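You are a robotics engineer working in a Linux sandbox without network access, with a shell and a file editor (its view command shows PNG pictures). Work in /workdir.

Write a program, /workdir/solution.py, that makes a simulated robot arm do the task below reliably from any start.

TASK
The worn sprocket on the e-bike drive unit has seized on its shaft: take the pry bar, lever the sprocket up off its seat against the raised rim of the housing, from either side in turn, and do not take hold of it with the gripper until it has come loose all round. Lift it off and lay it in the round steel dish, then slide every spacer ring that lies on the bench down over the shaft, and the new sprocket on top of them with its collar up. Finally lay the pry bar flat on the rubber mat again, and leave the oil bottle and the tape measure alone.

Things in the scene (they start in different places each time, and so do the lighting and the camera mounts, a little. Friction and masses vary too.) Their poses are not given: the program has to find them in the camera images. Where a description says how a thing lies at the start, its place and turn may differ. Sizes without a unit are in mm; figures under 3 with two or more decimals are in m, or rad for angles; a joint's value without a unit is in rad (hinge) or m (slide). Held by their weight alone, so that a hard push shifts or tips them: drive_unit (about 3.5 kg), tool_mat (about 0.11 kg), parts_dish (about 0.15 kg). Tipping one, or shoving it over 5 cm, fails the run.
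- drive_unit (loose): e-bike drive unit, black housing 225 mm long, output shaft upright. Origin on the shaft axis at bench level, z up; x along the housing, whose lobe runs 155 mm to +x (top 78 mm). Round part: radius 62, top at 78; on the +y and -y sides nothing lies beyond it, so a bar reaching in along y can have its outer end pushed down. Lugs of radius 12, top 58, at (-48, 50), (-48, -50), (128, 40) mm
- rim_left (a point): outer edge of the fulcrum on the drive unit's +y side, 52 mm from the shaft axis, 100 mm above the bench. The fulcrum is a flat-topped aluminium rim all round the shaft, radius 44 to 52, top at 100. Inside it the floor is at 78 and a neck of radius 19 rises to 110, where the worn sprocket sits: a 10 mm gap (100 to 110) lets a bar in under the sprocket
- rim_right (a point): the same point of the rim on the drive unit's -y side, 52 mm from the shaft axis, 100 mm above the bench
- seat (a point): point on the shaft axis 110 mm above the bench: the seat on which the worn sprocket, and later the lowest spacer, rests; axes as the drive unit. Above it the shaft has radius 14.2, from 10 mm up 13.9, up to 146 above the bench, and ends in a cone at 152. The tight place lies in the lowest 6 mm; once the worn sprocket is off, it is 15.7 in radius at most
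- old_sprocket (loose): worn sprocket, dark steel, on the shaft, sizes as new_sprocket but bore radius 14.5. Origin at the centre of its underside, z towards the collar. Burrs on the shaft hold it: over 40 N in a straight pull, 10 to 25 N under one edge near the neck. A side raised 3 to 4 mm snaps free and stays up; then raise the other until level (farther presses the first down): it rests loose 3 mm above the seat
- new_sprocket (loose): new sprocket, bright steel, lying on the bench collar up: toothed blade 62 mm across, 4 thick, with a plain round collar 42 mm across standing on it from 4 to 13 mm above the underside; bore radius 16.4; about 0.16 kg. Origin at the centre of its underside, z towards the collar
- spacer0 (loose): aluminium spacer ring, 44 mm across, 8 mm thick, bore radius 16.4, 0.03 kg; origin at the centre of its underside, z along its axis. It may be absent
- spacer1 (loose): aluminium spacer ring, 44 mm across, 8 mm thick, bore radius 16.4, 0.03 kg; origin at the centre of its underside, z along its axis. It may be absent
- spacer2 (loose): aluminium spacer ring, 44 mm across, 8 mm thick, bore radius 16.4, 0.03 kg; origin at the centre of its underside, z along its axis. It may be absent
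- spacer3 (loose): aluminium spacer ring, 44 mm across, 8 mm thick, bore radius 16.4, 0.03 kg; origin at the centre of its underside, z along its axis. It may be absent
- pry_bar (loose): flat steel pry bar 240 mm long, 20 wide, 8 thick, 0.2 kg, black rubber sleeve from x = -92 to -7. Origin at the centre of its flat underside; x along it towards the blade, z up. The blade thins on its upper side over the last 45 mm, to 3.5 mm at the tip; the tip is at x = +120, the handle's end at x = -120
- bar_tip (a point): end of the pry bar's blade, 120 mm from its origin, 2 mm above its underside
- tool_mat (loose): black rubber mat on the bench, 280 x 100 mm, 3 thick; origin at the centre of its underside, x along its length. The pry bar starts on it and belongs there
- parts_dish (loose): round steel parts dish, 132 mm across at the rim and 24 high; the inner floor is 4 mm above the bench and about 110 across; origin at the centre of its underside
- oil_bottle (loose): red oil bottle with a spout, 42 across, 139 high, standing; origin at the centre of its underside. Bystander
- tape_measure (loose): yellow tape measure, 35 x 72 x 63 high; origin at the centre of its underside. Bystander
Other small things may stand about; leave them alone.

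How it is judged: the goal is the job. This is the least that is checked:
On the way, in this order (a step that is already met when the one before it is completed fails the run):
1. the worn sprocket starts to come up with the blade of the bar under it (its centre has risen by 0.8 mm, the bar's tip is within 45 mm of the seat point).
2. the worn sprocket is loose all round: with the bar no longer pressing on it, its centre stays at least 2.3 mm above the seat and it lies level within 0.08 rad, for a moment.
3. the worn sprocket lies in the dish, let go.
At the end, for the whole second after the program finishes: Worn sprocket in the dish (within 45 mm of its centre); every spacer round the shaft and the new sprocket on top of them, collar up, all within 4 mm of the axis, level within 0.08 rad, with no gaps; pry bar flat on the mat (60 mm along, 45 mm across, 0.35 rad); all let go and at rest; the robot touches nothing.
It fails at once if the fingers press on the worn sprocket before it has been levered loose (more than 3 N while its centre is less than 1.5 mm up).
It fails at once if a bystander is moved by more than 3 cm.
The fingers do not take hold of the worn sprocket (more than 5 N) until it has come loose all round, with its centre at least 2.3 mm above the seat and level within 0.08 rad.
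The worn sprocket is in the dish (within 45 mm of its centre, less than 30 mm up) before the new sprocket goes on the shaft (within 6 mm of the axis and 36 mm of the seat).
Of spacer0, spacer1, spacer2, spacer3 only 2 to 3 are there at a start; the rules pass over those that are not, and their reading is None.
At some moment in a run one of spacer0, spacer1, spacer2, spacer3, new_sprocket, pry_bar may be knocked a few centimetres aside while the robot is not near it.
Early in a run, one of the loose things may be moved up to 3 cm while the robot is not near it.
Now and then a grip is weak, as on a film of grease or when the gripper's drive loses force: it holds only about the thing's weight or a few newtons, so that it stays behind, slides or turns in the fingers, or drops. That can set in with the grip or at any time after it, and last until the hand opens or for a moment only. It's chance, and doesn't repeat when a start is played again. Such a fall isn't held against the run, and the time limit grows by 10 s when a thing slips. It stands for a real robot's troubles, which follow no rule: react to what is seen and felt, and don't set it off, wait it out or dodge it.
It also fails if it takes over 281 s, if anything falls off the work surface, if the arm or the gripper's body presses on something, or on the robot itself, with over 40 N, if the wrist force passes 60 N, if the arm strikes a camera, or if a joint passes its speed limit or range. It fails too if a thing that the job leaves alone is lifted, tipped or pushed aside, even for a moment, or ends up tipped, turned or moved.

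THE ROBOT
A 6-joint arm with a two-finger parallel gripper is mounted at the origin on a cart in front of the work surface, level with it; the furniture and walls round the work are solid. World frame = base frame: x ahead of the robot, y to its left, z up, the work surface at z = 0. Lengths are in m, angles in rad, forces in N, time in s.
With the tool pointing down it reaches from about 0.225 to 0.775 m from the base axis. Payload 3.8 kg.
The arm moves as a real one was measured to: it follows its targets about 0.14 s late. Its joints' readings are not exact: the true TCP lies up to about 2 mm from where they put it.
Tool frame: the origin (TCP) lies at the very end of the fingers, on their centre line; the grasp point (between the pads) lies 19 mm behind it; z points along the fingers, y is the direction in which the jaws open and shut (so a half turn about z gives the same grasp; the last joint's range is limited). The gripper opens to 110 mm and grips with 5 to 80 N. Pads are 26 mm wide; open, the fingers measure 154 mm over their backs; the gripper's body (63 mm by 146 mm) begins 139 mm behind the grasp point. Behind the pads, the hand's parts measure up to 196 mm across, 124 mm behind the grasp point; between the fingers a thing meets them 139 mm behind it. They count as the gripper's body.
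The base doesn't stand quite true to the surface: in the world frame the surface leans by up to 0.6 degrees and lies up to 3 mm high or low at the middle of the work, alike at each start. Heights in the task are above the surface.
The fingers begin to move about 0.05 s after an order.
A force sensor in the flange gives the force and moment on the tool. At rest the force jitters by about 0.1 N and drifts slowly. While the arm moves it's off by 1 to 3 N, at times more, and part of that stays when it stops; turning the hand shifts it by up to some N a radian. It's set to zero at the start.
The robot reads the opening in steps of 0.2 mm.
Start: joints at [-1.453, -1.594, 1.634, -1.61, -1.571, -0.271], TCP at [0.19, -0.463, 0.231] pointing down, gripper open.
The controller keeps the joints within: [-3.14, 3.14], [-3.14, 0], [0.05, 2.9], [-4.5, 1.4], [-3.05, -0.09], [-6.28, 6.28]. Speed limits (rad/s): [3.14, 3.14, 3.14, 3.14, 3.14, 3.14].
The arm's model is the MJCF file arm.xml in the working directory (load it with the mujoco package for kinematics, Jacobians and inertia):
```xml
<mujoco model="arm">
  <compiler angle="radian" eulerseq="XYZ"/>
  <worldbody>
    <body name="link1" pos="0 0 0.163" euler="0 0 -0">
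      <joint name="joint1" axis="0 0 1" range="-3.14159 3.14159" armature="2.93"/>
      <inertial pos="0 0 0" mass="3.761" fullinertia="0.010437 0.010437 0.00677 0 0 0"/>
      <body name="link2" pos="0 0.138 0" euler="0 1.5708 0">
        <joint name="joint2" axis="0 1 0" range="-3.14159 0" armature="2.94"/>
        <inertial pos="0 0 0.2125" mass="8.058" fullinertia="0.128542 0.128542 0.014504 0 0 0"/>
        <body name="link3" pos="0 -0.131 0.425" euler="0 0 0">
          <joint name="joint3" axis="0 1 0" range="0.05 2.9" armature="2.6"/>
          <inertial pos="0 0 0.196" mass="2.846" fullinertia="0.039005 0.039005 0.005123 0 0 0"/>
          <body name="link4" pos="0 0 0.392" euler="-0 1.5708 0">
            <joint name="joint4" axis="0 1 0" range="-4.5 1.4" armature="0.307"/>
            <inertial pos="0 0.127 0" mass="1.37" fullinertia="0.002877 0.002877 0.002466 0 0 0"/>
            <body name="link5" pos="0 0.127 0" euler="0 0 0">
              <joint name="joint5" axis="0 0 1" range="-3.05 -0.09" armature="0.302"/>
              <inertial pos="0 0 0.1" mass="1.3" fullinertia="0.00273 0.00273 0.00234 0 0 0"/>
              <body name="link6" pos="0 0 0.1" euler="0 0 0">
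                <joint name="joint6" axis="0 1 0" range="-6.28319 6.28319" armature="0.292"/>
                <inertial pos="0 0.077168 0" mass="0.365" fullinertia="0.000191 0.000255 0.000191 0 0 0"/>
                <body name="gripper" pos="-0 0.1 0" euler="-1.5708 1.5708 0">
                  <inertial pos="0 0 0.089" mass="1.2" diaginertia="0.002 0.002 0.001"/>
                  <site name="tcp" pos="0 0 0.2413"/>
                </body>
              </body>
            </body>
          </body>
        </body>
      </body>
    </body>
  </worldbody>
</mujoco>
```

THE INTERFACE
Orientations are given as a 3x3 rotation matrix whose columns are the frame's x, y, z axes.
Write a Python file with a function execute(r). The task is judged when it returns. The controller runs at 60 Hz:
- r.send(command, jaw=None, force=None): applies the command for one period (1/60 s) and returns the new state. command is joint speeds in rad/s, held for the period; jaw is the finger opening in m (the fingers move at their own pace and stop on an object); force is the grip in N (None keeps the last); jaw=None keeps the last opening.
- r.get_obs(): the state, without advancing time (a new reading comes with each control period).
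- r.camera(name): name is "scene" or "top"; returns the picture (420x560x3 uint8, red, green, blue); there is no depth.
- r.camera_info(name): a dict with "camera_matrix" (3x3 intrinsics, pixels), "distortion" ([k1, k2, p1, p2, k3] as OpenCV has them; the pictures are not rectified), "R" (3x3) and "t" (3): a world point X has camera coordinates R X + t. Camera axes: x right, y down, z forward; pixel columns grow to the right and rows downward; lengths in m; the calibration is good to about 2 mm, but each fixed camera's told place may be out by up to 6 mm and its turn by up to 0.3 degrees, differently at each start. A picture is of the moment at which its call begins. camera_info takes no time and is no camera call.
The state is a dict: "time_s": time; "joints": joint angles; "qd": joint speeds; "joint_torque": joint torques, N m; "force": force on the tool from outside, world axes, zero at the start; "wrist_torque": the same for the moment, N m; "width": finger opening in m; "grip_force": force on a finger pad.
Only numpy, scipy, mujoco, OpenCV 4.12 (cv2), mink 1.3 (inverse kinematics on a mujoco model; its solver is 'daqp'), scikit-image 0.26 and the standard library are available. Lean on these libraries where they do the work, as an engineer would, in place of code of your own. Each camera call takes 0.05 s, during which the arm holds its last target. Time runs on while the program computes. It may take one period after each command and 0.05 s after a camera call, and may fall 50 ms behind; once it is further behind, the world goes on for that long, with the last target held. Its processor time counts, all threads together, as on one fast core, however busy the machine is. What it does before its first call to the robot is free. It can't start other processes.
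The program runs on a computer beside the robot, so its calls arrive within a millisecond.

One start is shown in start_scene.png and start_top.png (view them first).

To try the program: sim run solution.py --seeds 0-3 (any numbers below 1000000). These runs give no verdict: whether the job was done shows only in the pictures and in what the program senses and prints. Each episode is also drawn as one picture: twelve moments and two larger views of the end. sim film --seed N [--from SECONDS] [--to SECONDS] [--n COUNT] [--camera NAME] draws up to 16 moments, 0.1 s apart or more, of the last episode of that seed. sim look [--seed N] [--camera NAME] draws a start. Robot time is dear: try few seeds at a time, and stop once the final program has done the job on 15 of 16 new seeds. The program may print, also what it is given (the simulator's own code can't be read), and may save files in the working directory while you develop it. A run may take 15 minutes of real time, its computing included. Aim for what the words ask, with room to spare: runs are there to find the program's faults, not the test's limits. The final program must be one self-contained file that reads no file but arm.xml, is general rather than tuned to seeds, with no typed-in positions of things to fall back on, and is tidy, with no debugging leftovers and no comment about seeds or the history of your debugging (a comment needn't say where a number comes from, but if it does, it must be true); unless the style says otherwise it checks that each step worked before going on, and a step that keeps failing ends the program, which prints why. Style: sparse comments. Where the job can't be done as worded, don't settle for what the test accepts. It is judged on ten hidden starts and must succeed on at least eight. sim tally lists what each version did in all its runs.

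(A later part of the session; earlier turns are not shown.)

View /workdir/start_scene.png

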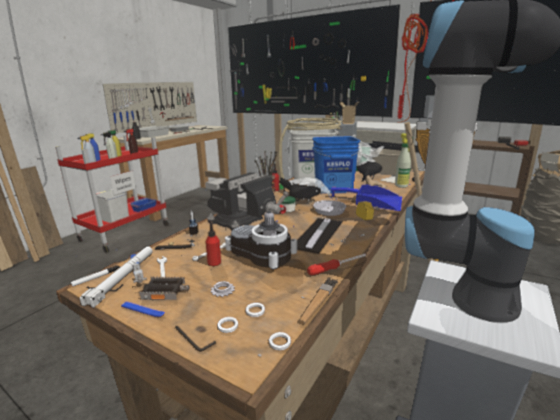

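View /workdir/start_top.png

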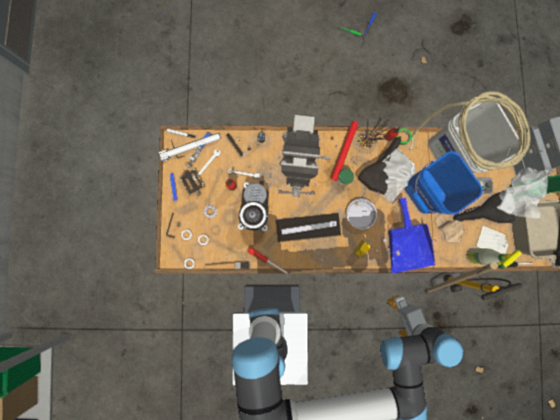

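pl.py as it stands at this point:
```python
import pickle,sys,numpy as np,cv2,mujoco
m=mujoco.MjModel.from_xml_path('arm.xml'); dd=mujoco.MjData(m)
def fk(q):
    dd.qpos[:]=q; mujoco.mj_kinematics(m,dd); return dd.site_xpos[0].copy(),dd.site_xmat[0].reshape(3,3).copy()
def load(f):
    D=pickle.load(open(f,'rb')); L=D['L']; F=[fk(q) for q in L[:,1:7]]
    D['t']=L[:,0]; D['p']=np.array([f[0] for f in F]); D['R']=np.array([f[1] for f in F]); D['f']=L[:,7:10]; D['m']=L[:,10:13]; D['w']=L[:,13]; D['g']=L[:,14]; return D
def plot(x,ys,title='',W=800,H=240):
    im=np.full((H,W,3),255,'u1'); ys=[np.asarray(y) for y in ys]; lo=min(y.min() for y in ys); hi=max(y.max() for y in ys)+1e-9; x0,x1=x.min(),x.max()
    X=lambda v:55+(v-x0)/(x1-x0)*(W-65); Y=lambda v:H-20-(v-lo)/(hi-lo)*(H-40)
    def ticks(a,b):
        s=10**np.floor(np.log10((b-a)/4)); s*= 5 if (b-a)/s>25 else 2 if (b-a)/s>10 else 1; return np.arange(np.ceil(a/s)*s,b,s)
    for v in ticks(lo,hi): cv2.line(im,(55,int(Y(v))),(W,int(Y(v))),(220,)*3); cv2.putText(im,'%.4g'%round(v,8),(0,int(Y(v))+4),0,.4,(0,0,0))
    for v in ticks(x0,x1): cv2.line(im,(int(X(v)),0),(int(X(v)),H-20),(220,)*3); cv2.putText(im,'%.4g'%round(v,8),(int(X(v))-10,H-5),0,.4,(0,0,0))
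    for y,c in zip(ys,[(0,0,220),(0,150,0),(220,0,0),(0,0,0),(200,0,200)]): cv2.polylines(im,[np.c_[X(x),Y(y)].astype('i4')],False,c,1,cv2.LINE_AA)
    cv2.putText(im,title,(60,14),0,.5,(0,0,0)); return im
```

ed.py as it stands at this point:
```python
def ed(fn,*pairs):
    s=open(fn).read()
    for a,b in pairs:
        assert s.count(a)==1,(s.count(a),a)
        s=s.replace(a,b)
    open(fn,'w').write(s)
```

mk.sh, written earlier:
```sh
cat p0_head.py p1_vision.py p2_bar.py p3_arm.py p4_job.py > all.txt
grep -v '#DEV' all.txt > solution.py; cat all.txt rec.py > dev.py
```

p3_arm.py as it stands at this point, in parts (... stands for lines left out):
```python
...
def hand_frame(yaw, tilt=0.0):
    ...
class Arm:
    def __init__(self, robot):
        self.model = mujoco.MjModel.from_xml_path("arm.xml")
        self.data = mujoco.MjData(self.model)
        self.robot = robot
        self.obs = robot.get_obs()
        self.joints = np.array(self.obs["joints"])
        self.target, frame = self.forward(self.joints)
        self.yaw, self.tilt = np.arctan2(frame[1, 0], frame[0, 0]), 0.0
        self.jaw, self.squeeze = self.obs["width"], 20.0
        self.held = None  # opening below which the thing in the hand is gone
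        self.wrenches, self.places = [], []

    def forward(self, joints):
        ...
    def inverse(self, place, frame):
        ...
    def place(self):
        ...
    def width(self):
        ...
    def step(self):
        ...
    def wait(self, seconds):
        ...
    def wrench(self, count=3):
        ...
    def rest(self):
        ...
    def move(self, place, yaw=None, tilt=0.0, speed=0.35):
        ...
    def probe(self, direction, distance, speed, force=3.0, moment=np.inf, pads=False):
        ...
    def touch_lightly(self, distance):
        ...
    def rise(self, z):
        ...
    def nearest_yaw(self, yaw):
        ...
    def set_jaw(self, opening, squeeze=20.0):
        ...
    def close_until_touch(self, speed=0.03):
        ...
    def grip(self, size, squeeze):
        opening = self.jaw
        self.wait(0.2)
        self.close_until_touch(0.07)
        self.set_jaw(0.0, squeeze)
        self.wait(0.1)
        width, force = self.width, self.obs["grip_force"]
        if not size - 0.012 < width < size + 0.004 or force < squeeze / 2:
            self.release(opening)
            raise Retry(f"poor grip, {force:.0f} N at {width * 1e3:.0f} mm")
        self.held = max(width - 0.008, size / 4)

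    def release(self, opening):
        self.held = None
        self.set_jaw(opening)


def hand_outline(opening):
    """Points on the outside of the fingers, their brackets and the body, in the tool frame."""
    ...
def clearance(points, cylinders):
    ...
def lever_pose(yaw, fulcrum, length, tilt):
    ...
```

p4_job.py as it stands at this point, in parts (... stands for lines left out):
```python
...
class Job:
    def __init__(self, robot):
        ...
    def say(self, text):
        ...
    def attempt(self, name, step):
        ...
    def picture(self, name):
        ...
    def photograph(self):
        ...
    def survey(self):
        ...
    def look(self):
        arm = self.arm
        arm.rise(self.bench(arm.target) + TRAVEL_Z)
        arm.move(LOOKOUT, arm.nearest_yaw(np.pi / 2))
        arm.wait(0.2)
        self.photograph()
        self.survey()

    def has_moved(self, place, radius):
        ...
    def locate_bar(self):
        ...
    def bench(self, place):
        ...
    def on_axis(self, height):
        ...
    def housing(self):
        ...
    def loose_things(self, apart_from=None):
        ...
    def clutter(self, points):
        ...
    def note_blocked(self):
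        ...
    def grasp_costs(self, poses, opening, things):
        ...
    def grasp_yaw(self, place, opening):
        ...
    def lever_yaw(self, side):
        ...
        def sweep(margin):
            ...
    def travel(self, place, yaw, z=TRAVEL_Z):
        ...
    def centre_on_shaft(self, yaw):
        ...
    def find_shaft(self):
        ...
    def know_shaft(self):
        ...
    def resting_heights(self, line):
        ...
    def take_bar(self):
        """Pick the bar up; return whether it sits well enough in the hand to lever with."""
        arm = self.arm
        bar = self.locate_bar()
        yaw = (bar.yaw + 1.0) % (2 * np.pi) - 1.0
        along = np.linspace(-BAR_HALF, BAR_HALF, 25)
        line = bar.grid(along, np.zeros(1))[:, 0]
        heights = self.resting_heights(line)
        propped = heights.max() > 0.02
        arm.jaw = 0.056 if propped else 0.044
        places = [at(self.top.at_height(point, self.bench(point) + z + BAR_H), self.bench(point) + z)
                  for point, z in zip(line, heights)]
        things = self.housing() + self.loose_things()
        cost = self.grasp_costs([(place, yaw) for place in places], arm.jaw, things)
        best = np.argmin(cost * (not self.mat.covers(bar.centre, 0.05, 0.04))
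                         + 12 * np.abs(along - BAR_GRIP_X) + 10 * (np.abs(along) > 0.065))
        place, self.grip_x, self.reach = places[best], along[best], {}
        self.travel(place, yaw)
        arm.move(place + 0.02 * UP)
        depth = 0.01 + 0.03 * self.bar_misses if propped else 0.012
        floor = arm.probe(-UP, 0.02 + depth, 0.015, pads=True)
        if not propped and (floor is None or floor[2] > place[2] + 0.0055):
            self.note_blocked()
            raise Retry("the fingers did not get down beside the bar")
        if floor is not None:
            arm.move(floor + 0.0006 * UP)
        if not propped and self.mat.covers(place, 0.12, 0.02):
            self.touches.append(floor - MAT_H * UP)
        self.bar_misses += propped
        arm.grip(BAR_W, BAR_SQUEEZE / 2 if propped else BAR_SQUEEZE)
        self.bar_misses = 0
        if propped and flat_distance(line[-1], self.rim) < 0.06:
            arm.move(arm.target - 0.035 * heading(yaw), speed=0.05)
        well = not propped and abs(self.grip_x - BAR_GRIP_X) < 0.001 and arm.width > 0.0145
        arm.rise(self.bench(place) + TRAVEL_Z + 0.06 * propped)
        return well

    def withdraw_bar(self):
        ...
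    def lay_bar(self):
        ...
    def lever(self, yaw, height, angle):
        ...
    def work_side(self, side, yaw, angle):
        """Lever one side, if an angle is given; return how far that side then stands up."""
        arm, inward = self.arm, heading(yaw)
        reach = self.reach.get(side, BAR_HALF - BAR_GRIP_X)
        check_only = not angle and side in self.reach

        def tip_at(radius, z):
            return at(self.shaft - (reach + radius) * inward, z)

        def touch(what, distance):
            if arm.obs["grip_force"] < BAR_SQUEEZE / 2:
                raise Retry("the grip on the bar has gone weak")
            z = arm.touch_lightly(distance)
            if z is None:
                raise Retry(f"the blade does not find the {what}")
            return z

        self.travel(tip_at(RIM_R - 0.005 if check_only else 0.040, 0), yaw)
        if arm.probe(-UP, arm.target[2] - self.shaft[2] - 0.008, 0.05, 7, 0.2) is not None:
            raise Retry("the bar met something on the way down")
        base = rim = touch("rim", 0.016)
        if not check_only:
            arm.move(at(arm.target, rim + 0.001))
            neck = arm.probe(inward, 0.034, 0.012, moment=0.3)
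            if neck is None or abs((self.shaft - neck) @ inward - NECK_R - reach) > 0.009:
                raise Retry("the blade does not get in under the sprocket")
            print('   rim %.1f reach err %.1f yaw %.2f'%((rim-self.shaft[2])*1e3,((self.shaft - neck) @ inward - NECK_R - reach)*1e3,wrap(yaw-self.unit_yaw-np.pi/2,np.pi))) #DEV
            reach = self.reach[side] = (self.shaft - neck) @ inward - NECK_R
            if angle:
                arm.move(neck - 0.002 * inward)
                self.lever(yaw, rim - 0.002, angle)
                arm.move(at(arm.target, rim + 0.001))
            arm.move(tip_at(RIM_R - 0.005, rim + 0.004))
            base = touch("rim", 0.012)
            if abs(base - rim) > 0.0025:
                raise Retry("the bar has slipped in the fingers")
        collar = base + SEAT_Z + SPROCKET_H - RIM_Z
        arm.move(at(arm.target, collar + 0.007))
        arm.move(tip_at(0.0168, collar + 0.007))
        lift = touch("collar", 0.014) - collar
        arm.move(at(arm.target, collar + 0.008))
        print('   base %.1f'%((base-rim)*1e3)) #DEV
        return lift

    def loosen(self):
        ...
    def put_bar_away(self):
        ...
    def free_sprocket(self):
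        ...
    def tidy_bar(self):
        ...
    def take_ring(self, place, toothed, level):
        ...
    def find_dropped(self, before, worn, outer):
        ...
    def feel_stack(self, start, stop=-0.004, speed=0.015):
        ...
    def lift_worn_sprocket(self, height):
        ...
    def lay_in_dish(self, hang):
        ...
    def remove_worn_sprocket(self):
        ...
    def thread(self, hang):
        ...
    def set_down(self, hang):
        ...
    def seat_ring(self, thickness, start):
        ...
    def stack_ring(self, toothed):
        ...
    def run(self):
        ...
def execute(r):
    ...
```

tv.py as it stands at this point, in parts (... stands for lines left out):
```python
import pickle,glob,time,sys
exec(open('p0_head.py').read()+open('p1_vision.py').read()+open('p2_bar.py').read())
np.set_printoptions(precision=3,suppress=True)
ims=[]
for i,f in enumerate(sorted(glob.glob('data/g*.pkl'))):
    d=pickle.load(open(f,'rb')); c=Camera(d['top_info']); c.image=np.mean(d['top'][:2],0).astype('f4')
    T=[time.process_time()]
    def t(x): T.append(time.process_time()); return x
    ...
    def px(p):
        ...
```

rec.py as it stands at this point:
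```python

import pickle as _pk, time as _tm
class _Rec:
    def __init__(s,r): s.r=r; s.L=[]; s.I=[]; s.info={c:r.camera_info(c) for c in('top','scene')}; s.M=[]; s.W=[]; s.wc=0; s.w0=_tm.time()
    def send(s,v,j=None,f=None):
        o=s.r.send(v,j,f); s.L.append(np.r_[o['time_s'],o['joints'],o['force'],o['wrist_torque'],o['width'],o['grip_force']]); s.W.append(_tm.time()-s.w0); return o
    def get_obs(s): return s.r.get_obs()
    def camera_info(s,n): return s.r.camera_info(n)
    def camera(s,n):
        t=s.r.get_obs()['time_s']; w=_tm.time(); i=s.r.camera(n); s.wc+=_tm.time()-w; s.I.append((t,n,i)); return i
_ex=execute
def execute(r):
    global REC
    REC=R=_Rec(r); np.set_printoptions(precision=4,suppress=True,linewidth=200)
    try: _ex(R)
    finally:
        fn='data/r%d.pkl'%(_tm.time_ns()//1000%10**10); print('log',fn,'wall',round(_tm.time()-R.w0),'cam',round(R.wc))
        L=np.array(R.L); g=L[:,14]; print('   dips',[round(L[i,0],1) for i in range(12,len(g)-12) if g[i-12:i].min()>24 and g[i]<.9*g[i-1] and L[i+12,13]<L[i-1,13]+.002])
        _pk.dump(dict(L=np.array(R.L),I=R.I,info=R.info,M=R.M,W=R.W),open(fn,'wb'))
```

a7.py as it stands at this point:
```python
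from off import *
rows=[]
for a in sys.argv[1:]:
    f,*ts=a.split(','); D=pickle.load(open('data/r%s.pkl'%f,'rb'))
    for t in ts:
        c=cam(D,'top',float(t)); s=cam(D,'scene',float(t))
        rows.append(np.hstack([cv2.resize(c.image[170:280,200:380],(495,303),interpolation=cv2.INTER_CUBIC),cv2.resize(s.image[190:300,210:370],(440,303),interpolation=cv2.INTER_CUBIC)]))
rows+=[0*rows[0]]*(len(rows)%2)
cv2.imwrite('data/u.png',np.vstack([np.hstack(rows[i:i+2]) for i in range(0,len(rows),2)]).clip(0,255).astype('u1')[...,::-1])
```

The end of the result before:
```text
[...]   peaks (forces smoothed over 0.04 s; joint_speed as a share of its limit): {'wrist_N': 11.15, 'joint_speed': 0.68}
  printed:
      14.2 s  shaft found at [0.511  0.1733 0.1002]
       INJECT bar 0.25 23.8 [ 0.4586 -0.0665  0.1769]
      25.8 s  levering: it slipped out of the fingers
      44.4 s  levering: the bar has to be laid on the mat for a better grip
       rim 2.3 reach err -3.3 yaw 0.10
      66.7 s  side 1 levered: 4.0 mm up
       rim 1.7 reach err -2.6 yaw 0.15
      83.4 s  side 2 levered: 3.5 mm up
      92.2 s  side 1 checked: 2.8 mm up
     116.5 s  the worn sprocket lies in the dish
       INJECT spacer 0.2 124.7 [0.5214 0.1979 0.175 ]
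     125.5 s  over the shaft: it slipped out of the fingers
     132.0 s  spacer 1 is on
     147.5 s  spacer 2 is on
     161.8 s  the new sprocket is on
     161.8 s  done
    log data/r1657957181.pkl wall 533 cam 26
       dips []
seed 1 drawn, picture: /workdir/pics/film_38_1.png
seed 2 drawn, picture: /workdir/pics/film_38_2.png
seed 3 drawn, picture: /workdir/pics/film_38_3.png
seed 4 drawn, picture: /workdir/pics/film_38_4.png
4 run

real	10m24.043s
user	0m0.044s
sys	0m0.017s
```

```bash
cd /workdir; python - <<'E'
from pl import *
np.set_printoptions(precision=1,suppress=True,linewidth=220)
for f in ('1606535558','1445414417','1726425356','1657957181','8383805024','8449294579','733038385','77190725'):
    D=load(f'data/r{f}.pkl'); g=D['g']; t=D['t']; last=-9; print(f)
    for i in np.where((g[1:]>60)&(g[:-1]<=60))[0]:
        if t[i]-last<1.5 or D['p'][i,2]>.02: continue
        last=t[i]; k=np.arange(i-70,i); j=k[np.argmax(g[k]>.25)]
        print('  t %.1f'%t[i],D['p'][i,:2]*1e3,'touch z %.1f min %.1f grip z %.1f'%(D['p'][j,2]*1e3,D['p'][k,2].min()*1e3,D['p'][i,2]*1e3),'w',D['w'][i:i+130:10]*1e3)
D=load('data/r1606535558.pkl'); k=(D['t']>20.8)&(D['t']<23)
for i in np.where(k)[0][::2]: print(round(D['t'][i],2),round(D['p'][i,2]*1e3,1),round(D['w'][i]*1e3,1),round(D['g'][i],1),end=' | ')
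E
```

```text
1606535558
  t 21.4 [ 440.3 -257. ] touch z 6.5 min 6.0 grip z 7.1 w [16.8 16.4 16.4 16.4 16.4 16.4 16.4  9.8  9.8  9.8  9.8  9.8  9.8]
  t 52.8 [ 449.  -252.9] touch z 6.3 min 5.7 grip z 7.0 w [17.7 10.9 10.9 10.9 10.9 10.9 16.8  7.9  7.9  7.9  7.9  7.9  7.9]
  t 67.4 [ 472.  -253.1] touch z 6.3 min 5.7 grip z 6.9 w [16.6 10.9 10.9 10.9 10.9 10.9 10.9 10.9 10.9 10.9 10.9 10.9 10.9]
  t 82.5 [ 449.5 -253.4] touch z 6.3 min 5.7 grip z 7.0 w [16.6 10.9 10.9 10.9 10.9 10.9 10.9 10.9 10.9 10.9 10.9 10.9 10.9]
  t 97.4 [ 449.6 -252.1] touch z 6.3 min 5.7 grip z 6.9 w [16.6 11.1 10.9 10.9 10.9 10.9 10.9 10.9 10.9 10.9 10.9 10.9 10.9]
1445414417
  t 21.1 [ 429.2 -300.8] touch z 7.0 min 6.5 grip z 7.6 w [17.9 16.4 16.4 16.4 16.4 16.4 16.4 16.4 16.4 16.4 16.4 16.4 16.4]
  t 31.1 [ 477.5 -159. ] touch z 5.6 min 4.7 grip z 6.0 w [15.5 11.3 11.3 11.1 11.1 11.1 11.1 11.1 11.1 11.1 11.1 11.1 11.1]
  t 46.6 [ 402.5 -215.5] touch z 6.0 min 5.4 grip z 6.6 w [17.7 11.3 11.3 11.1 11.1 11.1 11.1 11.1 11.1 11.1 11.1 11.1 11.1]
  t 62.4 [ 427.5 -298. ] touch z 6.8 min 6.2 grip z 7.4 w [15.5 10.9 10.9 10.9 10.9 10.9 10.9 10.9 10.9 10.9 10.9 10.9 10.9]
  t 77.8 [ 430.3 -297.3] touch z 6.8 min 6.2 grip z 7.4 w [15.5 10.9 10.9 10.9 10.9 10.9 10.9 10.9 10.9 10.9 10.9 10.9 10.9]
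1726425356
  t 21.1 [ 407.4 -269.7] touch z 6.7 min 6.2 grip z 7.3 w [16.8 16.4 16.4 16.4 16.4 16.4 16.4 16.4 16.4 16.4 16.4 16.4 16.4]
  t 57.2 [ 413.7 -268.3] touch z 6.8 min 6.3 grip z 7.4 w [16.8 16.4 16.4 16.4 16.4 16.4 16.4 16.4 16.4 16.4 16.4 16.4 16.4]
  t 173.4 [ 379.4 -228.5] touch z 6.2 min 5.6 grip z 6.8 w [14.5 11.3 11.3 11.1 11.1 11.1 11.1 11.1 11.1 11.1 11.1 11.1 11.1]
1657957181
  t 21.8 [ 411.  -265.5] touch z 6.9 min 6.2 grip z 7.3 w [20.  16.4 16.4 16.4 16.4 16.4 16.4 16.4 16.4 16.4 16.4 16.4 16.4]
  t 49.9 [ 410.5 -290.6] touch z 7.0 min 6.5 grip z 7.6 w [20.  16.4 16.4 16.4 16.4 16.4 16.4 16.4 16.4 16.4 16.4 16.4 16.4]
8383805024
  t 21.2 [ 407.5 -269.8] touch z 6.7 min 6.2 grip z 7.2 w [18.1 16.6 16.6 16.6 16.6 16.6 16.6 16.6 16.6 16.6 16.6 16.6 16.6]
  t 136.4 [ 379.5 -227.3] touch z 6.4 min 5.8 grip z 6.9 w [18.1 16.6 11.5 11.3 10.2 10.2 10.2 10.2 10.2 10.2 10.2 10.2 10.2]
8449294579
  t 21.1 [ 429.1 -300.8] touch z 7.0 min 6.5 grip z 7.4 w [18.1 16.4 16.4 16.4 16.4 16.4 16.4 16.4 16.4 16.4 16.4 16.4 16.4]
  t 159.5 [ 402.6 -217.5] touch z 6.2 min 5.6 grip z 6.6 w [18.1 16.6 16.6 16.6 16.6 16.6 16.6 16.6 16.6 16.6 16.6 16.6 16.6]
733038385
  t 21.0 [ 440.3 -257.5] touch z 6.5 min 6.0 grip z 6.9 w [18.1 16.6 16.6 16.6 18.7 18.7 18.7 18.7 18.7 18.7 18.7 18.7 18.7]
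  t 53.4 [ 449.1 -253. ] touch z 6.4 min 5.9 grip z 6.9 w [18.1 16.6 16.6 16.6 16.6 16.6 16.6 16.6 16.6 16.6 16.6 16.6 16.6]
  t 138.4 [ 449.3 -252.9] touch z 6.4 min 5.9 grip z 6.9 w [18.1 16.4 16.4 16.4 16.4 16.4 16.4 16.4 16.4 16.4 16.4 16.4 16.4]
  t 183.9 [ 449.3 -251.9] touch z 6.5 min 5.9 grip z 6.9 w [18.1 16.4 16.4 16.4 16.4 16.4 16.4 16.4 16.4 16.4 16.4 16.4 16.4]
77190725
  t 20.6 [ 407.3 -269.7] touch z 6.7 min 6.2 grip z 7.2 w [18.1 16.6 16.6 16.6 16.6 16.6 16.6 16.6 16.6 16.6 16.6 16.6 16.6]
  t 38.0 [ 432.8 -177.4] touch z 5.9 min 5.4 grip z 6.4 w [18.1 14.1 34.7 43.7 42.8 40.  40.  40.  40.  40.  40.  40.  40. ]
  t 46.3 [ 429.6 -178.7] touch z 5.9 min 5.3 grip z 6.4 w [18.1 11.9 11.9 11.9 11.9 11.9 11.9 11.9 11.9 11.9 11.9 11.9 11.9]
  t 67.4 [ 383.1 -193.3] touch z 5.9 min 5.3 grip z 6.4 w [18.1 11.3 11.3 11.3 11.3 11.3 11.3 11.3 11.3 11.3 11.3 11.3 11.3]
20.81 6.8 44.1 0.0 | 20.84 6.9 44.1 0.0 | 20.88 7.0 44.1 0.0 | 20.91 7.0 44.1 0.0 | 20.94 7.1 44.1 0.0 | 20.98 7.1 43.0 0.0 | 21.01 7.1 41.5 0.0 | 21.04 7.1 39.6 0.0 | 21.08 7.1 37.3 0.0 | 21.11 7.1 35.1 0.0 | 21.14 7.1 32.8 0.0 | 21.18 7.1 30.5 0.0 | 21.21 7.1 28.1 0.0 | 21.24 7.1 25.8 0.0 | 21.28 7.1 23.4 0.3 | 21.31 7.1 21.3 0.3 | 21.34 7.1 19.0 5.1 | 21.38 7.1 16.4 69.9 | 21.41 7.1 16.4 69.9 | 21.44 7.1 16.4 69.9 | 21.48 7.1 16.4 69.9 | 21.51 7.1 16.4 69.9 | 21.54 7.1 16.4 69.9 | 21.58 7.1 16.4 69.9 | 21.61 7.1 16.4 69.9 | 21.64 7.1 16.4 69.9 | 21.68 7.2 16.4 69.9 | 21.71 7.7 16.4 69.9 | 21.74 9.0 16.4 69.9 | 21.78 11.2 16.4 69.9 | 21.81 14.5 16.4 69.9 | 21.84 18.9 16.4 69.9 | 21.88 24.4 16.4 69.9 | 21.91 30.8 16.4 69.9 | 21.94 38.0 16.4 69.9 | 21.98 46.1 16.4 69.9 | 22.01 54.7 16.4 69.9 | 22.04 63.9 16.4 69.9 | 22.08 73.5 16.4 69.9 | 22.11 83.3 16.4 69.9 | 22.14 93.2 16.4 69.9 | 22.18 103.2 16.4 69.9 | 22.21 113.0 16.4 69.9 | 22.24 122.6 16.4 69.9 | 22.28 131.7 16.4 69.9 | 22.31 140.3 14.3 68.7 | 22.34 148.3 15.3 24.3 | 22.38 155.4 16.8 17.3 | 22.41 161.7 12.8 70.8 | 22.55 175.7 9.8 70.0 | 22.58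 176.7 9.8 70.0 | 22.62 177.3 9.8 70.0 | 22.65 177.7 9.8 70.0 | 22.68 177.9 9.8 70.0 | 22.72 178.0 9.8 70.0 | 22.75 178.0 9.8 70.0 | 22.78 178.0 9.8 70.0 | 22.82 178.0 9.8 70.0 | 22.85 178.0 9.8 70.0 | 22.88 178.0 9.8 70.0 | 22.92 177.9 9.8 70.0 | 22.95 177.9 9.8 70.0 | 22.98 177.8 9.8 70.0 |
```

```bash
cd /workdir; cat > e4p.py <<'E'

def execute(r):
    J=Job(r); a=J.arm; a.jaw=.044
    bar=J.locate_bar(); yaw=bar.yaw%(2*np.pi); c=bar.centre+np.r_[0,0,0]
    J.travel(c,yaw); a.move(at(c-.02*heading(yaw),.02)); fl=a.probe(-UP,.03,.01,pads=True); z=fl[2]; a.move(fl+.004*UP)
    def trial(x=-.02,dz=.0006,F=70,slow=True,dy=0.,dyaw=0.):
        p=at(c+x*heading(yaw)+dy*heading(yaw+np.pi/2),z+dz); a.move(p+.002*UP,yaw+dyaw); a.move(p); a.wait(.25)
        w0=a.close_until_touch(.07) if slow else 0
        a.set_jaw(0,F); w1=a.width; a.move(p+.012*UP); a.move(at(c+x*heading(yaw),p[2]+.012),yaw); a.wait(.15); w2=a.width; a.move(at(a.target,p[2]+.0003)); a.wait(.2); a.release(.04)
        print(f'x {x} dz {dz} F {F} slow {slow} dy {dy} dyaw {dyaw}: {w0*1e3:.1f} {w1*1e3:.1f} {w2*1e3:.1f}')
    trial(); trial(); trial(slow=False); trial(dz=0); trial(dz=.0015); trial(dz=.0025); trial(F=40); trial(F=40,dz=.0015); trial(F=40,dz=.0025)
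    trial(x=-.035); trial(x=-.035,dz=.0015); trial(x=-.01); trial(x=.02); trial(dy=.004); trial(dy=-.004); trial(dyaw=.03); trial(dyaw=-.03); trial(dz=-.0003); trial()
E
cat all.txt e4p.py > e4.py; sim run e4.py --seeds 1,3
```

```text
seed 1: ran (50.93 s, 0.73 s of it while the program computed)
  peaks (forces smoothed over 0.04 s; joint_speed as a share of its limit): {'wrist_N': 37.54, 'joint_speed': 0.36}
  printed:
    x -0.02 dz 0.0006 F 70 slow True dy 0.0 dyaw 0.0: 29.4 16.4 16.4
    x -0.02 dz 0.0006 F 70 slow True dy 0.0 dyaw 0.0: 19.6 16.4 16.4
    x -0.02 dz 0.0006 F 70 slow False dy 0.0 dyaw 0.0: 0.0 16.4 13.0
    x -0.02 dz 0 F 70 slow True dy 0.0 dyaw 0.0: 19.6 11.3 11.3
    x -0.02 dz 0.0015 F 70 slow True dy 0.0 dyaw 0.0: 19.6 9.6 9.6
    x -0.02 dz 0.0025 F 70 slow True dy 0.0 dyaw 0.0: 19.6 0.4 0.4
    x -0.02 dz 0.0006 F 40 slow True dy 0.0 dyaw 0.0: 19.6 18.1 0.4
    x -0.02 dz 0.0015 F 40 slow True dy 0.0 dyaw 0.0: 39.8 0.4 0.4
    x -0.02 dz 0.0025 F 40 slow True dy 0.0 dyaw 0.0: 40.0 0.4 0.4
    x -0.035 dz 0.0006 F 70 slow True dy 0.0 dyaw 0.0: 40.0 0.4 0.4
    x -0.035 dz 0.0015 F 70 slow True dy 0.0 dyaw 0.0: 7.9 0.4 0.4
    x -0.01 dz 0.0006 F 70 slow True dy 0.0 dyaw 0.0: 40.0 0.4 0.4
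    x 0.02 dz 0.0006 F 70 slow True dy 0.0 dyaw 0.0: 40.0 0.4 0.4
    x -0.02 dz 0.0006 F 70 slow True dy 0.004 dyaw 0.0: 40.0 0.4 0.4
    x -0.02 dz 0.0006 F 70 slow True dy -0.004 dyaw 0.0: 7.9 0.4 0.4
    x -0.02 dz 0.0006 F 70 slow True dy 0.0 dyaw 0.03: 7.9 0.4 0.4
    x -0.02 dz 0.0006 F 70 slow True dy 0.0 dyaw -0.03: 7.9 0.4 0.4
    x -0.02 dz -0.0003 F 70 slow True dy 0.0 dyaw 0.0: 40.0 0.4 0.4
    x -0.02 dz 0.0006 F 70 slow True dy 0.0 dyaw 0.0: 7.9 0.4 0.4
seed 3: ran (49.73 s, 0.62 s of it while the program computed)
  peaks (forces smoothed over 0.04 s; joint_speed as a share of its limit): {'wrist_N': 25.05, 'joint_speed': 0.33}
  printed:
    x -0.02 dz 0.0006 F 70 slow True dy 0.0 dyaw 0.0: 22.4 16.4 16.4
    x -0.02 dz 0.0006 F 70 slow True dy 0.0 dyaw 0.0: 19.6 16.4 16.4
    x -0.02 dz 0.0006 F 70 slow False dy 0.0 dyaw 0.0: 0.0 16.4 16.4
    x -0.02 dz 0 F 70 slow True dy 0.0 dyaw 0.0: 40.0 16.6 16.6
    x -0.02 dz 0.0015 F 70 slow True dy 0.0 dyaw 0.0: 19.6 16.2 16.2
    x -0.02 dz 0.0025 F 70 slow True dy 0.0 dyaw 0.0: 19.6 16.0 16.0
    x -0.02 dz 0.0006 F 40 slow True dy 0.0 dyaw 0.0: 19.6 17.3 17.3
    x -0.02 dz 0.0015 F 40 slow True dy 0.0 dyaw 0.0: 19.6 15.5 14.9
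    x -0.02 dz 0.0025 F 40 slow True dy 0.0 dyaw 0.0: 19.6 17.0 0.4
    x -0.035 dz 0.0006 F 70 slow True dy 0.0 dyaw 0.0: 20.7 11.1 10.9
    x -0.035 dz 0.0015 F 70 slow True dy 0.0 dyaw 0.0: 19.6 10.0 9.8
    x -0.01 dz 0.0006 F 70 slow True dy 0.0 dyaw 0.0: 19.6 10.9 10.7
    x 0.02 dz 0.0006 F 70 slow True dy 0.0 dyaw 0.0: 19.6 10.4 10.4
    x -0.02 dz 0.0006 F 70 slow True dy 0.004 dyaw 0.0: 25.3 10.9 10.9
    x -0.02 dz 0.0006 F 70 slow True dy -0.004 dyaw 0.0: 27.7 10.9 10.9
    x -0.02 dz 0.0006 F 70 slow True dy 0.0 dyaw 0.03: 19.6 10.9 10.9
    x -0.02 dz 0.0006 F 70 slow True dy 0.0 dyaw -0.03: 19.6 10.9 10.9
    x -0.02 dz -0.0003 F 70 slow True dy 0.0 dyaw 0.0: 40.0 11.3 11.3
    x -0.02 dz 0.0006 F 70 slow True dy 0.0 dyaw 0.0: 19.6 10.9 10.9
seed 1 drawn, picture: /workdir/pics/film_40_1.png
seed 3 drawn, picture: /workdir/pics/film_40_3.png
2 run
```

```bash
cd /workdir; python - <<'E'
from pl import *
for f in ('1726425356','1657957181'):
    D=load(f'data/r{f}.pkl'); print(np.unique((D['w'][abs(D['g']-35)<.3]*1e3).round(1)))
from ed import ed
s=open('p3_arm.py').read(); i=s.index("        width, force = self.width"); j=s.index("    def release")
s=s[:i]+'''        width, force = self.width, self.obs["grip_force"]
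        missed = not size - 0.012 < width < size + 0.004
        doubtful = width < size - 0.0055 or force < squeeze / 2
        self.regripping = doubtful and not missed and not self.regripping
        if missed or self.regripping:
            self.release(opening)
            raise Retry(f"poor grip, {force:.0f} N at {width * 1e3:.0f} mm")
        self.held, self.grip_width = size - 0.014, width

    def grip_is_failing(self):
        return self.obs["grip_force"] < self.squeeze / 2 or self.width < self.grip_width - 0.003

'''+s[j:]
s=s.replace('''        self.wrenches, self.places''','''        self.grip_width, self.regripping = None, False
        self.wrenches, self.places''')
open('p3_arm.py','w').write(s)
ed('p4_job.py',('if arm.obs["grip_force"] < BAR_SQUEEZE / 2:','if arm.grip_is_failing():'),
('''        well = not propped and abs(self.grip_x - BAR_GRIP_X) < 0.001 and arm.width > 0.0145
''',''),("        return well\n","        return not propped and abs(self.grip_x - BAR_GRIP_X) < 0.001\n"),
('''        arm.move(LOOKOUT,''','''        arm.jaw = FULLY_OPEN
        arm.move(LOOKOUT,'''),
('''        self.travel(tip_at(RIM_R''','''        check_grip()
        self.travel(tip_at(RIM_R'''),
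('''        def touch(what, distance):
            if arm.grip_is_failing():
                raise Retry("the grip on the bar has gone weak")
''','''        def check_grip():
            if arm.grip_is_failing():
                raise Retry("the grip on the bar has gone weak")

        def touch(what, distance):
            check_grip()
'''))
ed('p0_head.py',("TRIES = 5","FULLY_OPEN = 0.110\nTRIES = 5"))
ed('inj.py',("'bar' if a.squeeze==70","'bar' if a.squeeze in(70,35)"))
ed('rec.py',("print('   dips',[round(L[i,0],1) for i in range(12,len(g)-12) if g[i-12:i].min()>24 and g[i]<.9*g[i-1] and L[i+12,13]<L[i-1,13]+.002])","print('   dips',sorted({int(L[i,0]) for i in range(12,len(g)-12) if g[i-12:i].min()>24 and (g[i]<.9*g[i-1] and L[i+12,13]<L[i-1,13]+.002 or L[i,13]<L[i-8,13]-.002)}))"))
E
cat > plans.txt <<'E'
PLANS={2:[('worn',lambda a:_d()>.12,.25),('new',lambda a:_d()<.05,.2)],
3:[('bar',lambda a:a.yaw>3.4,.25)],
4:[('worn',lambda a:_d()>.03,.2)],
1:[('spacer',lambda a:a.place[2]>.17 and _d()<.075,.2),('new',lambda a:_d()<.11,.2)]}
E
sh mk.sh; time sim run devi.py --seeds 1-4 | grep -v -e '^       \(base\|floor\|down\|stack\)'
```

```text
[17.5 38.6]
[17.5]
seed 1: ran (188.64 s, 4.91 s of it while the program computed)
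  peaks (forces smoothed over 0.04 s; joint_speed as a share of its limit): {'wrist_N': 11.39, 'joint_speed': 0.73}
  printed:
      13.9 s  shaft found at [0.5261 0.1527 0.1   ]
       rim 2.5 reach err -3.4 yaw -0.15
      38.0 s  side 1 levered: 3.8 mm up
       rim 1.6 reach err -5.2 yaw 0.00
      55.3 s  side 2 levered: 2.8 mm up
      64.1 s  side 1 checked: 3.0 mm up
      88.7 s  the worn sprocket lies in the dish
       INJECT spacer 0.2 96.3 [0.4948 0.2199 0.174 ]
      97.2 s  over the shaft: it slipped out of the fingers
     104.6 s  fitting a spacer: it is not on the shaft
     120.4 s  spacer 1 is on
     135.4 s  spacer 2 is on
     150.2 s  spacer 3 is on
       INJECT new 0.2 156.5 [0.4598 0.2394 0.1729]
     157.2 s  over the shaft: it slipped out of the fingers
     162.9 s  fitting the new sprocket: it is not on the shaft
     168.8 s  fitting the new sprocket: the fingers did not get down beside it
     174.9 s  fitting the new sprocket: the fingers did not get down beside it
     180.9 s  fitting the new sprocket: the fingers did not get down beside it
     187.0 s  fitting the new sprocket: the fingers did not get down beside it
    Stopped: fitting the new sprocket did not work in 5 tries
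    log data/r2726521450.pkl wall 552 cam 27
       dips []
seed 2: ran (161.29 s, 4.81 s of it while the program computed)
  peaks (forces smoothed over 0.04 s; joint_speed as a share of its limit): {'wrist_N': 11.44, 'joint_speed': 0.69}
  printed:
      13.5 s  shaft found at [0.4852 0.0066 0.1015]
       rim 2.3 reach err -1.0 yaw 0.00
      36.9 s  side 1 levered: 3.8 mm up
       rim 1.3 reach err -2.6 yaw 0.00
      53.7 s  side 2 levered: 2.8 mm up
      62.4 s  side 1 checked: 2.8 mm up
       INJECT worn 0.25 78.6 [0.5199 0.1216 0.1746]
      79.0 s  moving the worn sprocket: it slipped out of the fingers
      95.6 s  the worn sprocket lies in the dish
     112.2 s  spacer 1 is on
     120.9 s  fitting a spacer: poor grip, 4 N at 42 mm
     136.4 s  spacer 2 is on
     143.9 s  fitting the new sprocket: poor grip, 40 N at 35 mm
       INJECT new 0.2 150.7 [0.4841 0.0557 0.1756]
     151.5 s  over the shaft: it slipped out of the fingers
     157.6 s  fitting the new sprocket: it is not on the shaft
     158.2 s  fitting the new sprocket: it is not in sight
     158.8 s  fitting the new sprocket: it is not in sight
     159.6 s  fitting the new sprocket: it is not in sight
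    Stopped: fitting the new sprocket did not work in 5 tries
    log data/r2702948466.pkl wall 528 cam 39
       dips []
seed 3: ran (90.55 s, 3.0 s of it while the program computed)
  peaks (forces smoothed over 0.04 s; joint_speed as a share of its limit): {'wrist_N': 9.1, 'joint_speed': 0.59}
  printed:
      13.4 s  shaft found at [0.4945 0.0553 0.101 ]
       rim 2.4 reach err -0.2 yaw 0.00
      36.9 s  side 1 levered: 4.2 mm up
       INJECT bar 0.25 38.7 [0.4944 0.059  0.1749]
      41.9 s  levering: it slipped out of the fingers
      52.1 s  levering: poor grip, 63 N at 12 mm
      70.3 s  levering: the bar has to be laid on the mat for a better grip
      79.5 s  levering: poor grip, 70 N at 11 mm
      88.9 s  levering: it slipped out of the fingers
    Stopped: levering did not work in 5 tries
    log data/r2597167034.pkl wall 421 cam 13
       dips [48]
seed 4: ran (107.47 s, 3.52 s of it while the program computed)
  peaks (forces smoothed over 0.04 s; joint_speed as a share of its limit): {'wrist_N': 8.91, 'joint_speed': 0.67}
  printed:
      14.1 s  shaft found at [0.511  0.1733 0.1002]
       rim 2.4 reach err -3.1 yaw 0.05
      38.3 s  side 1 levered: 3.9 mm up
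       rim 1.2 reach err -2.4 yaw 0.15
      55.3 s  side 2 levered: 3.0 mm up
      64.2 s  side 1 checked: 3.3 mm up
       INJECT worn 0.2 80.7 [0.5164 0.1425 0.1735]
      81.0 s  moving the worn sprocket: it slipped out of the fingers
      86.1 s  moving the worn sprocket: the fingers did not get down beside it
      92.0 s  moving the worn sprocket: the fingers did not get down beside it
      97.9 s  moving the worn sprocket: the fingers did not get down beside it
     103.3 s  moving the worn sprocket: the fingers did not get down beside it
    Stopped: the worn sprocket could not be brought to the dish
    log data/r2542926240.pkl wall 367 cam 23
       dips []
seed 1 drawn, picture: /workdir/pics/film_44_1.png
seed 2 drawn, picture: /workdir/pics/film_44_2.png
seed 3 drawn, picture: /workdir/pics/film_44_3.png
seed 4 drawn, picture: /workdir/pics/film_44_4.png
4 run

real	9m32.011s
user	0m0.036s
sys	0m0.020s
```

```bash
cd /workdir; sed -i 's/c.image\[170:280,200:380\]/c.image[170:280,170:350]/; s/s.image\[190:300,210:370\]/s.image[205:315,190:350]/' a7.py; python a7.py 2726521450,160,185 2702948466,155 2597167034,50,68,87 2542926240,81,101; python - <<'E'
from pl import *
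np.set_printoptions(precision=1,suppress=True,linewidth=220)
D=load('data/r2597167034.pkl'); k=np.where((D['t']>46)&(D['w']<.045))[0]
for i in k[::20]: print(round(D['t'][i],1),D['p'][i]*1e3,round(D['w'][i]*1e3,1),round(D['g'][i]),end=' | ')
E
```

View /workdir/data/u.png

```text
46.0 [447.8 260.7  18.2] 44.1 0 | 46.3 [447.8 260.7  13.4] 44.1 0 | 46.7 [447.8 260.7   8.4] 44.1 0 | 47.0 [447.8 260.7   3.4] 44.1 0 | 47.3 [447.9 260.7  -0.8] 44.1 3 | 47.7 [447.8 260.7   0.2] 41.5 0 | 48.0 [447.8 260.7   0.2] 19.0 5 | 48.3 [447.7 260.7   0.2] 11.5 63 | 48.7 [447.8 260.7   0.2] 43.5 0 | 49.0 [447.4 260.5   6.1] 44.1 0 | 49.3 [448.3 260.8  83. ] 44.1 0 | 49.7 [448.4 260.8 165.2] 44.1 0 | 53.2 [304.  105.6 213.7] 44.1 0 | 53.6 [336.2 140.2 205. ] 44.1 0 | 53.9 [373.7 180.6 194.9] 44.1 0 | 54.2 [409.3 219.1 185.2] 44.1 0 | 54.6 [436.1 248.1 177.8] 44.1 0 | 54.9 [447.4 260.3 174. ] 44.1 0 | 55.2 [448.5 261.  117.5] 44.1 0 | 55.6 [447.8 260.8  33.5] 44.1 0 | 55.9 [447.8 260.8  19.7] 44.1 0 | 56.2 [447.8 260.8  16.8] 44.1 0 | 56.6 [447.8 260.8  11.9] 44.1 0 | 56.9 [447.8 260.8   6.9] 44.1 0 | 57.2 [447.8 260.8   1.9] 44.1 0 | 57.6 [447.8 260.8  -0.5] 44.1 0 | 57.9 [447.8 260.8  -0. ] 36.2 0 | 58.2 [447.8 260.8  -0. ] 11.7 70 | 58.6 [447.5 260.7   1.1] 11.1 70 | 58.9 [448.  260.9  62.7] 10.9 70 | 59.2 [448.4 261.  154.5] 10.9 70 | 59.6 [447.4 252.1 174.2] 10.9 70 | 59.9 [446.2 200.2 175. ] 10.9 70 | 60.2 [444.2 111.6 175.7] 10.9 70 | 60.6 [441.4   2.  176.5] 10.9 70 | 60.9 [ 438.3 -113.   177.4] 10.9 70 | 61.2 [ 435.2 -217.8  178.2] 10.9 70 | 61.6 [ 432.6 -296.7  178.7] 10.9 70 | 61.9 [ 431.4 -334.   178.9] 10.9 70 | 62.2 [ 431.3 -336.5  178.9] 10.9 70 | 62.6 [ 431.3 -336.5  166.3] 10.9 70 | 62.9 [ 431.3 -336.5  149.7] 10.9 70 | 63.2 [ 431.3 -336.5  133. ] 10.9 70 | 63.6 [ 431.3 -336.5  116.4] 10.9 70 | 63.9 [ 431.3 -336.5   99.7] 10.9 70 | 64.2 [ 431.3 -336.5   83. ] 10.9 70 | 64.6 [ 431.3 -336.5   66.4] 10.9 70 | 64.9 [ 431.3 -336.5   49.7] 10.9 70 | 65.2 [ 431.3 -336.5   33.1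] 10.9 70 | 65.6 [ 431.2 -336.4   18.8] 10.9 70 | 65.9 [ 431.3 -336.4   18. ] 10.9 70 | 66.2 [ 431.3 -336.5   16.5] 10.9 70 | 66.6 [ 431.3 -336.5   12.6] 10.9 70 | 66.9 [ 431.3 -336.5    8.6] 10.9 70 | 67.2 [ 431.4 -336.6    7.5] 39.2 0 | 67.6 [ 431.2 -336.3   15.1] 40.0 0 | 67.9 [ 431.8 -337.    94. ] 40.0 0 | 68.2 [ 431.8 -337.   171.7] 40.0 0 | 71.5 [311.    3.9 211.8] 44.1 0 | 71.9 [350.9 -95.9 201.2] 44.1 0 | 72.2 [ 391.7 -199.8  190. ] 44.1 0 | 72.5 [ 421.6 -276.2  181.4] 44.1 0 | 72.9 [ 430.4 -298.3  171.2] 44.1 0 | 73.2 [ 430.8 -298.9   94.9] 44.1 0 | 73.5 [ 430.1 -298.2   30.4] 44.1 0 | 73.9 [ 430.4 -298.4   26.8] 44.1 0 | 74.2 [ 430.4 -298.4   22.6] 44.1 0 | 74.5 [ 430.4 -298.4   17.6] 44.1 0 | 74.9 [ 430.4 -298.4   12.6] 44.1 0 | 75.2 [ 430.4 -298.4    7.6] 44.1 0 | 75.5 [ 430.4 -298.4    7.3] 44.1 0 | 75.9 [ 430.4 -298.4    7.4] 28.1 0 | 76.2 [ 430.4 -298.4    7.4] 10.9 70 | 76.5 [ 430.4 -298.4    7.4] 42.4 0 | 76.9 [ 430.2 -298.2    9.4] 44.1 0 | 77.2 [ 430.6 -298.7   74. ] 44.1 0 | 77.5 [ 430.8 -298.9  162.3] 44.1 0 | 80.6 [307.5  12.5 212.7] 44.1 0 | 80.9 [346.5 -85.1 202.3] 44.1 0 | 81.2 [ 387.6 -190.   191.1] 44.1 0 | 81.6 [ 419.1 -270.5  182. ] 44.1 0 | 81.9 [ 429.8 -297.8  174.5] 44.1 0 | 82.2 [ 430.4 -298.8  104.3] 44.1 0 | 82.6 [ 429.7 -298.    32.6] 44.1 0 | 82.9 [ 429.9 -298.3   26.9] 44.1 0 | 83.2 [ 429.9 -298.3   23.1] 44.1 0 | 83.6 [ 429.9 -298.3   18.1] 44.1 0 | 83.9 [ 429.9 -298.3   13.1] 44.1 0 | 84.2 [ 429.9 -298.3    8.1] 44.1 0 | 84.6 [ 430.  -298.3    7.3] 44.1 0 | 84.9 [ 429.9 -298.3    7.4] 30.5 0 | 85.2 [ 430.  -298.3    7.4] 11.1 70 | 85.6 [ 430.  -298.3    7.4] 18.3 8 | 85.9 [ 430.1 -298.5   37. ] 6.4 0 | 86.2 [ 430.  -298.3   48.8] 43.9 0 | 86.6 [ 429.8 -298.1   69.2] 44.1 0 | 86.9 [ 430.3 -298.7  149.5] 44.1 0 |
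```

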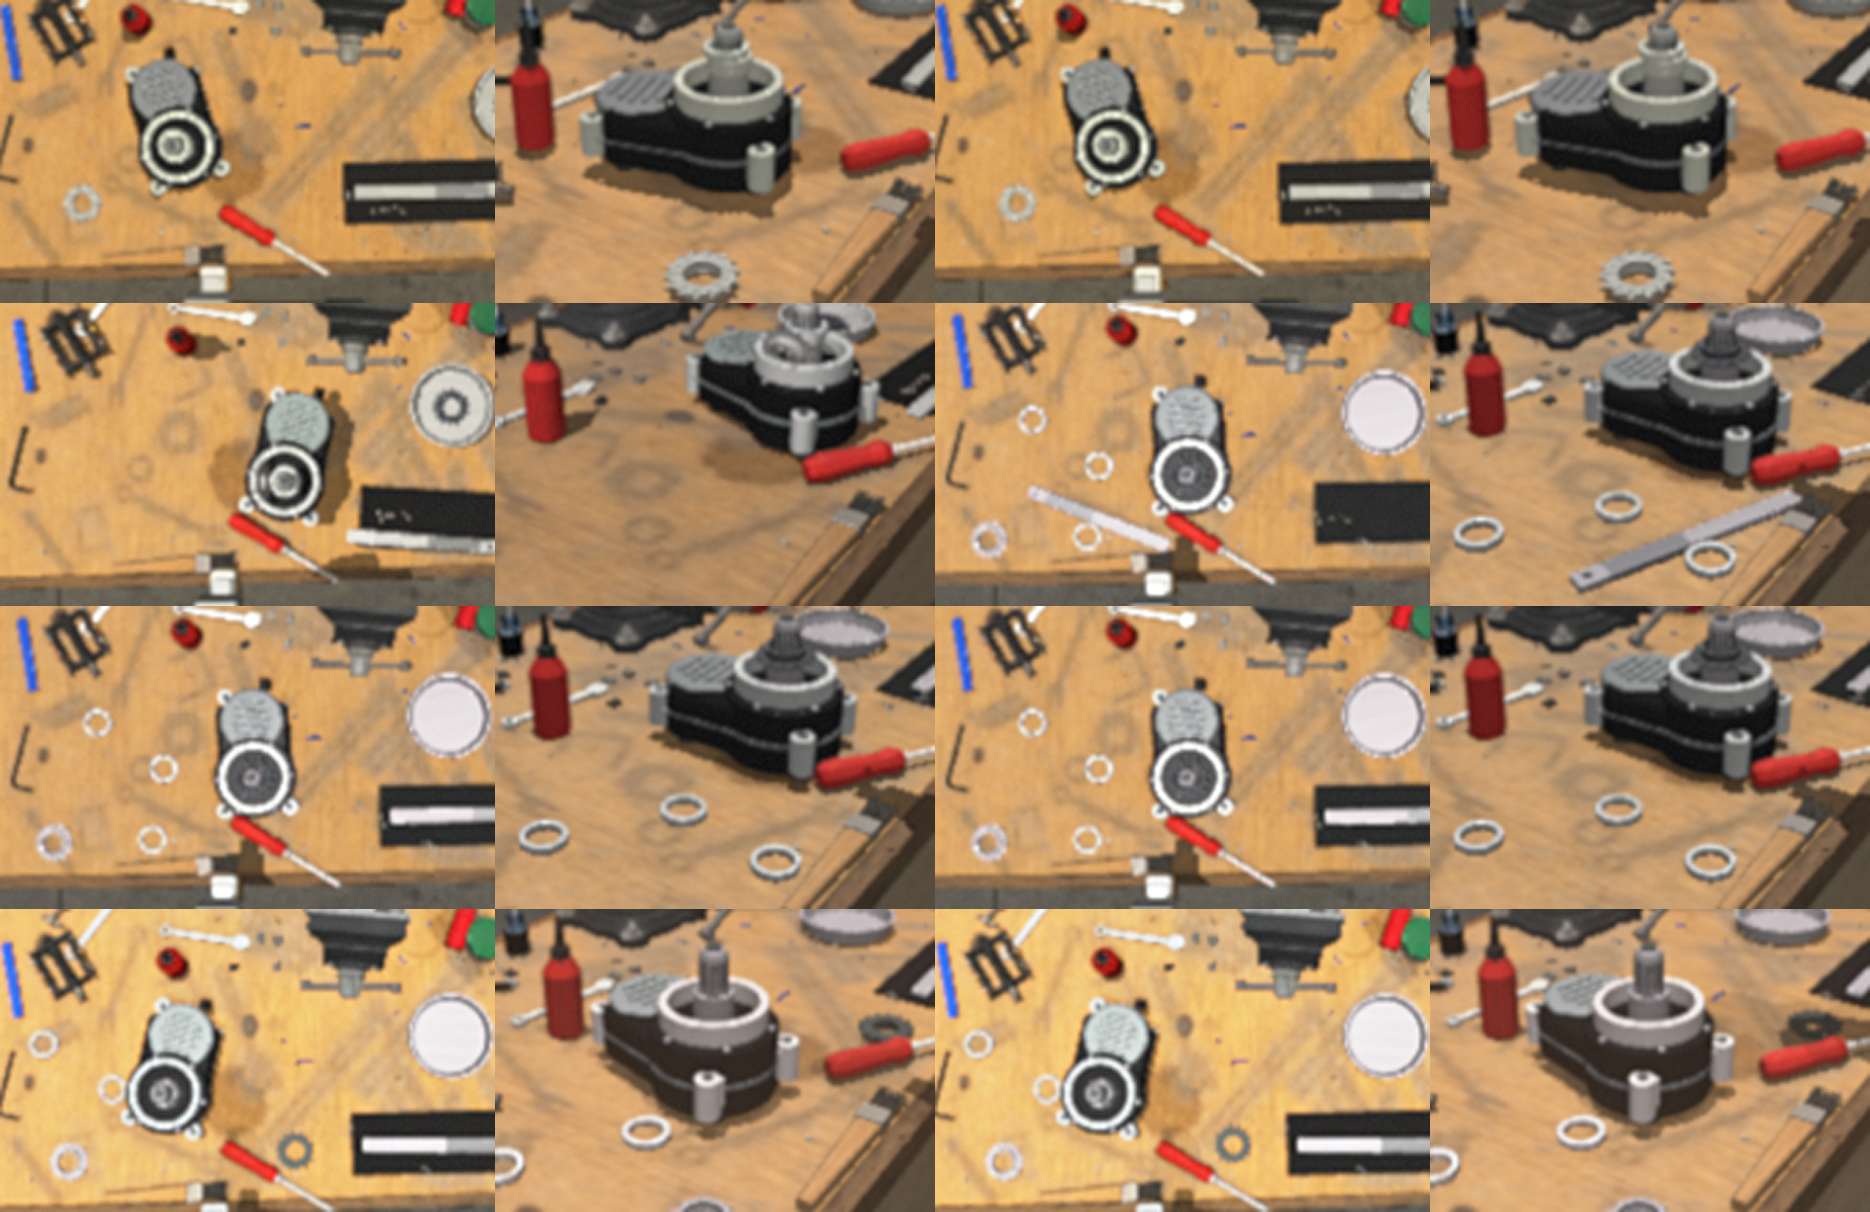

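```bash
cd /workdir; cat > a10.py <<'E'
from pl import *
from scipy import ndimage as N
import glob,os
for f in (sys.argv[1:] or sorted(glob.glob('data/r*.pkl'),key=os.path.getmtime)[3:]):
    D=load(f); g=D['g']; t=D['t']; w=D['w']*1e3; out=[]
    lab,n=N.label(N.binary_closing(g>2.5,np.ones(12)))
    for i in range(1,n+1):
        k=np.where(lab==i)[0]
        if len(k)<14 or (w[k].min()>22 and w[k].max()<30): continue
        k=k[7:-5]; 
        if len(k)<2: continue
        q6=D['L'][k[0],6]
        out.append('%d:%dN %.1f%s%s'%(t[k[0]],round(np.median(g[k])),w[k[1]],'>%.1f'%w[k[-1]] if abs(w[k[1]]-w[k[-1]])>.7 else '','!' if g[k].min()<.7*g[k].max() else ''))
    print(f[6:-4],' | '.join(out))
E
python a10.py
```

```text
7633134168 21:70N 42.4>16.4! | 83:40N 38.3 | 99:25N 52.2>36.2!
7709788279 21:70N 42.4>16.6! | 83:40N 38.3 | 99:25N 55.4>40.9! | 114:25N 55.4>41.1! | 129:25N 55.4>41.1! | 142:40N 53.5>38.6!
8363774016 21:70N 42.4>16.4! | 78:40N 38.3 | 95:25N 52.2>41.1! | 110:25N 55.4>41.1! | 125:25N 52.2>40.9! | 140:40N 50.3>38.3!
8368609271 21:70N 42.4>16.6! | 78:40N 38.3 | 93:25N 55.4>40.9! | 109:25N 55.4>40.9! | 124:40N 50.3>38.6!
8383805024 21:70N 42.4>16.6! | 75:40N 38.3 | 90:25N 55.4>41.1! | 106:25N 55.4>41.1! | 121:40N 50.3>38.6! | 136:70N 39.2>10.4!
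8449294579 21:70N 42.4>16.4! | 76:40N 38.3 | 95:25N 52.2>41.1! | 113:25N 55.4>41.1! | 130:25N 55.4>40.9! | 145:40N 38.6 | 159:70N 39.2>16.6!
9962971492 20:70N 42.4>16.4!
77190725 20:70N 42.4>16.6! | 37:61N 42.4>14.9! | 46:70N 11.9>14.7! | 67:70N 11.3
359227548 21:70N 42.4>16.6! | 30:69N 16.2 | 103:40N 38.3 | 115:40N 38.3 | 131:25N 55.4>40.9! | 146:10N 55.4>41.3! | 161:40N 35.1 | 169:40N 35.1
733038385 20:5N 42.4>18.7! | 53:70N 42.4>16.6! | 138:70N 42.4>16.4! | 183:70N 42.4>16.4! | 248:40N 38.3 | 264:25N 55.4>40.9! | 279:25N 55.4>40.9!
1445414417 21:70N 16.4>8.5! | 31:70N 11.3 | 46:70N 11.3 | 62:70N 11.1 | 77:70N 11.1
1606535558 21:70N 16.4>9.8! | 52:70N 11.1>43.9! | 67:70N 10.9 | 82:70N 11.1 | 97:70N 11.1
1657957181 21:70N 16.4 | 31:35N 17.5! | 50:70N 16.4 | 106:40N 38.3 | 122:25N 40.9 | 137:25N 40.9 | 152:40N 38.6
1726425356 21:70N 16.4 | 39:35N 17.5 | 40:35N 17.5! | 57:70N 16.4 | 111:40N 38.3 | 126:25N 40.9 | 143:25N 40.9 | 158:40N 38.3>34.9 | 173:70N 11.3
2542926240 21:70N 16.4 | 77:40N 38.3
2597167034 20:70N 16.4 | 48:63N 16.4>11.5 | 58:70N 11.1 | 76:70N 11.1 | 85:8N 11.1>18.1!
2702948466 21:70N 16.4 | 75:40N 38.3 | 86:40N 38.6 | 100:18N 40.9>39.4 | 117:4N 38.3>42.4! | 126:25N 38.3 | 141:40N 35.1 | 148:40N 34.9
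2726521450 21:70N 16.4 | 77:40N 38.3 | 94:25N 40.9 | 110:25N 40.9 | 125:25N 40.9 | 140:25N 41.1 | 154:40N 38.3
```

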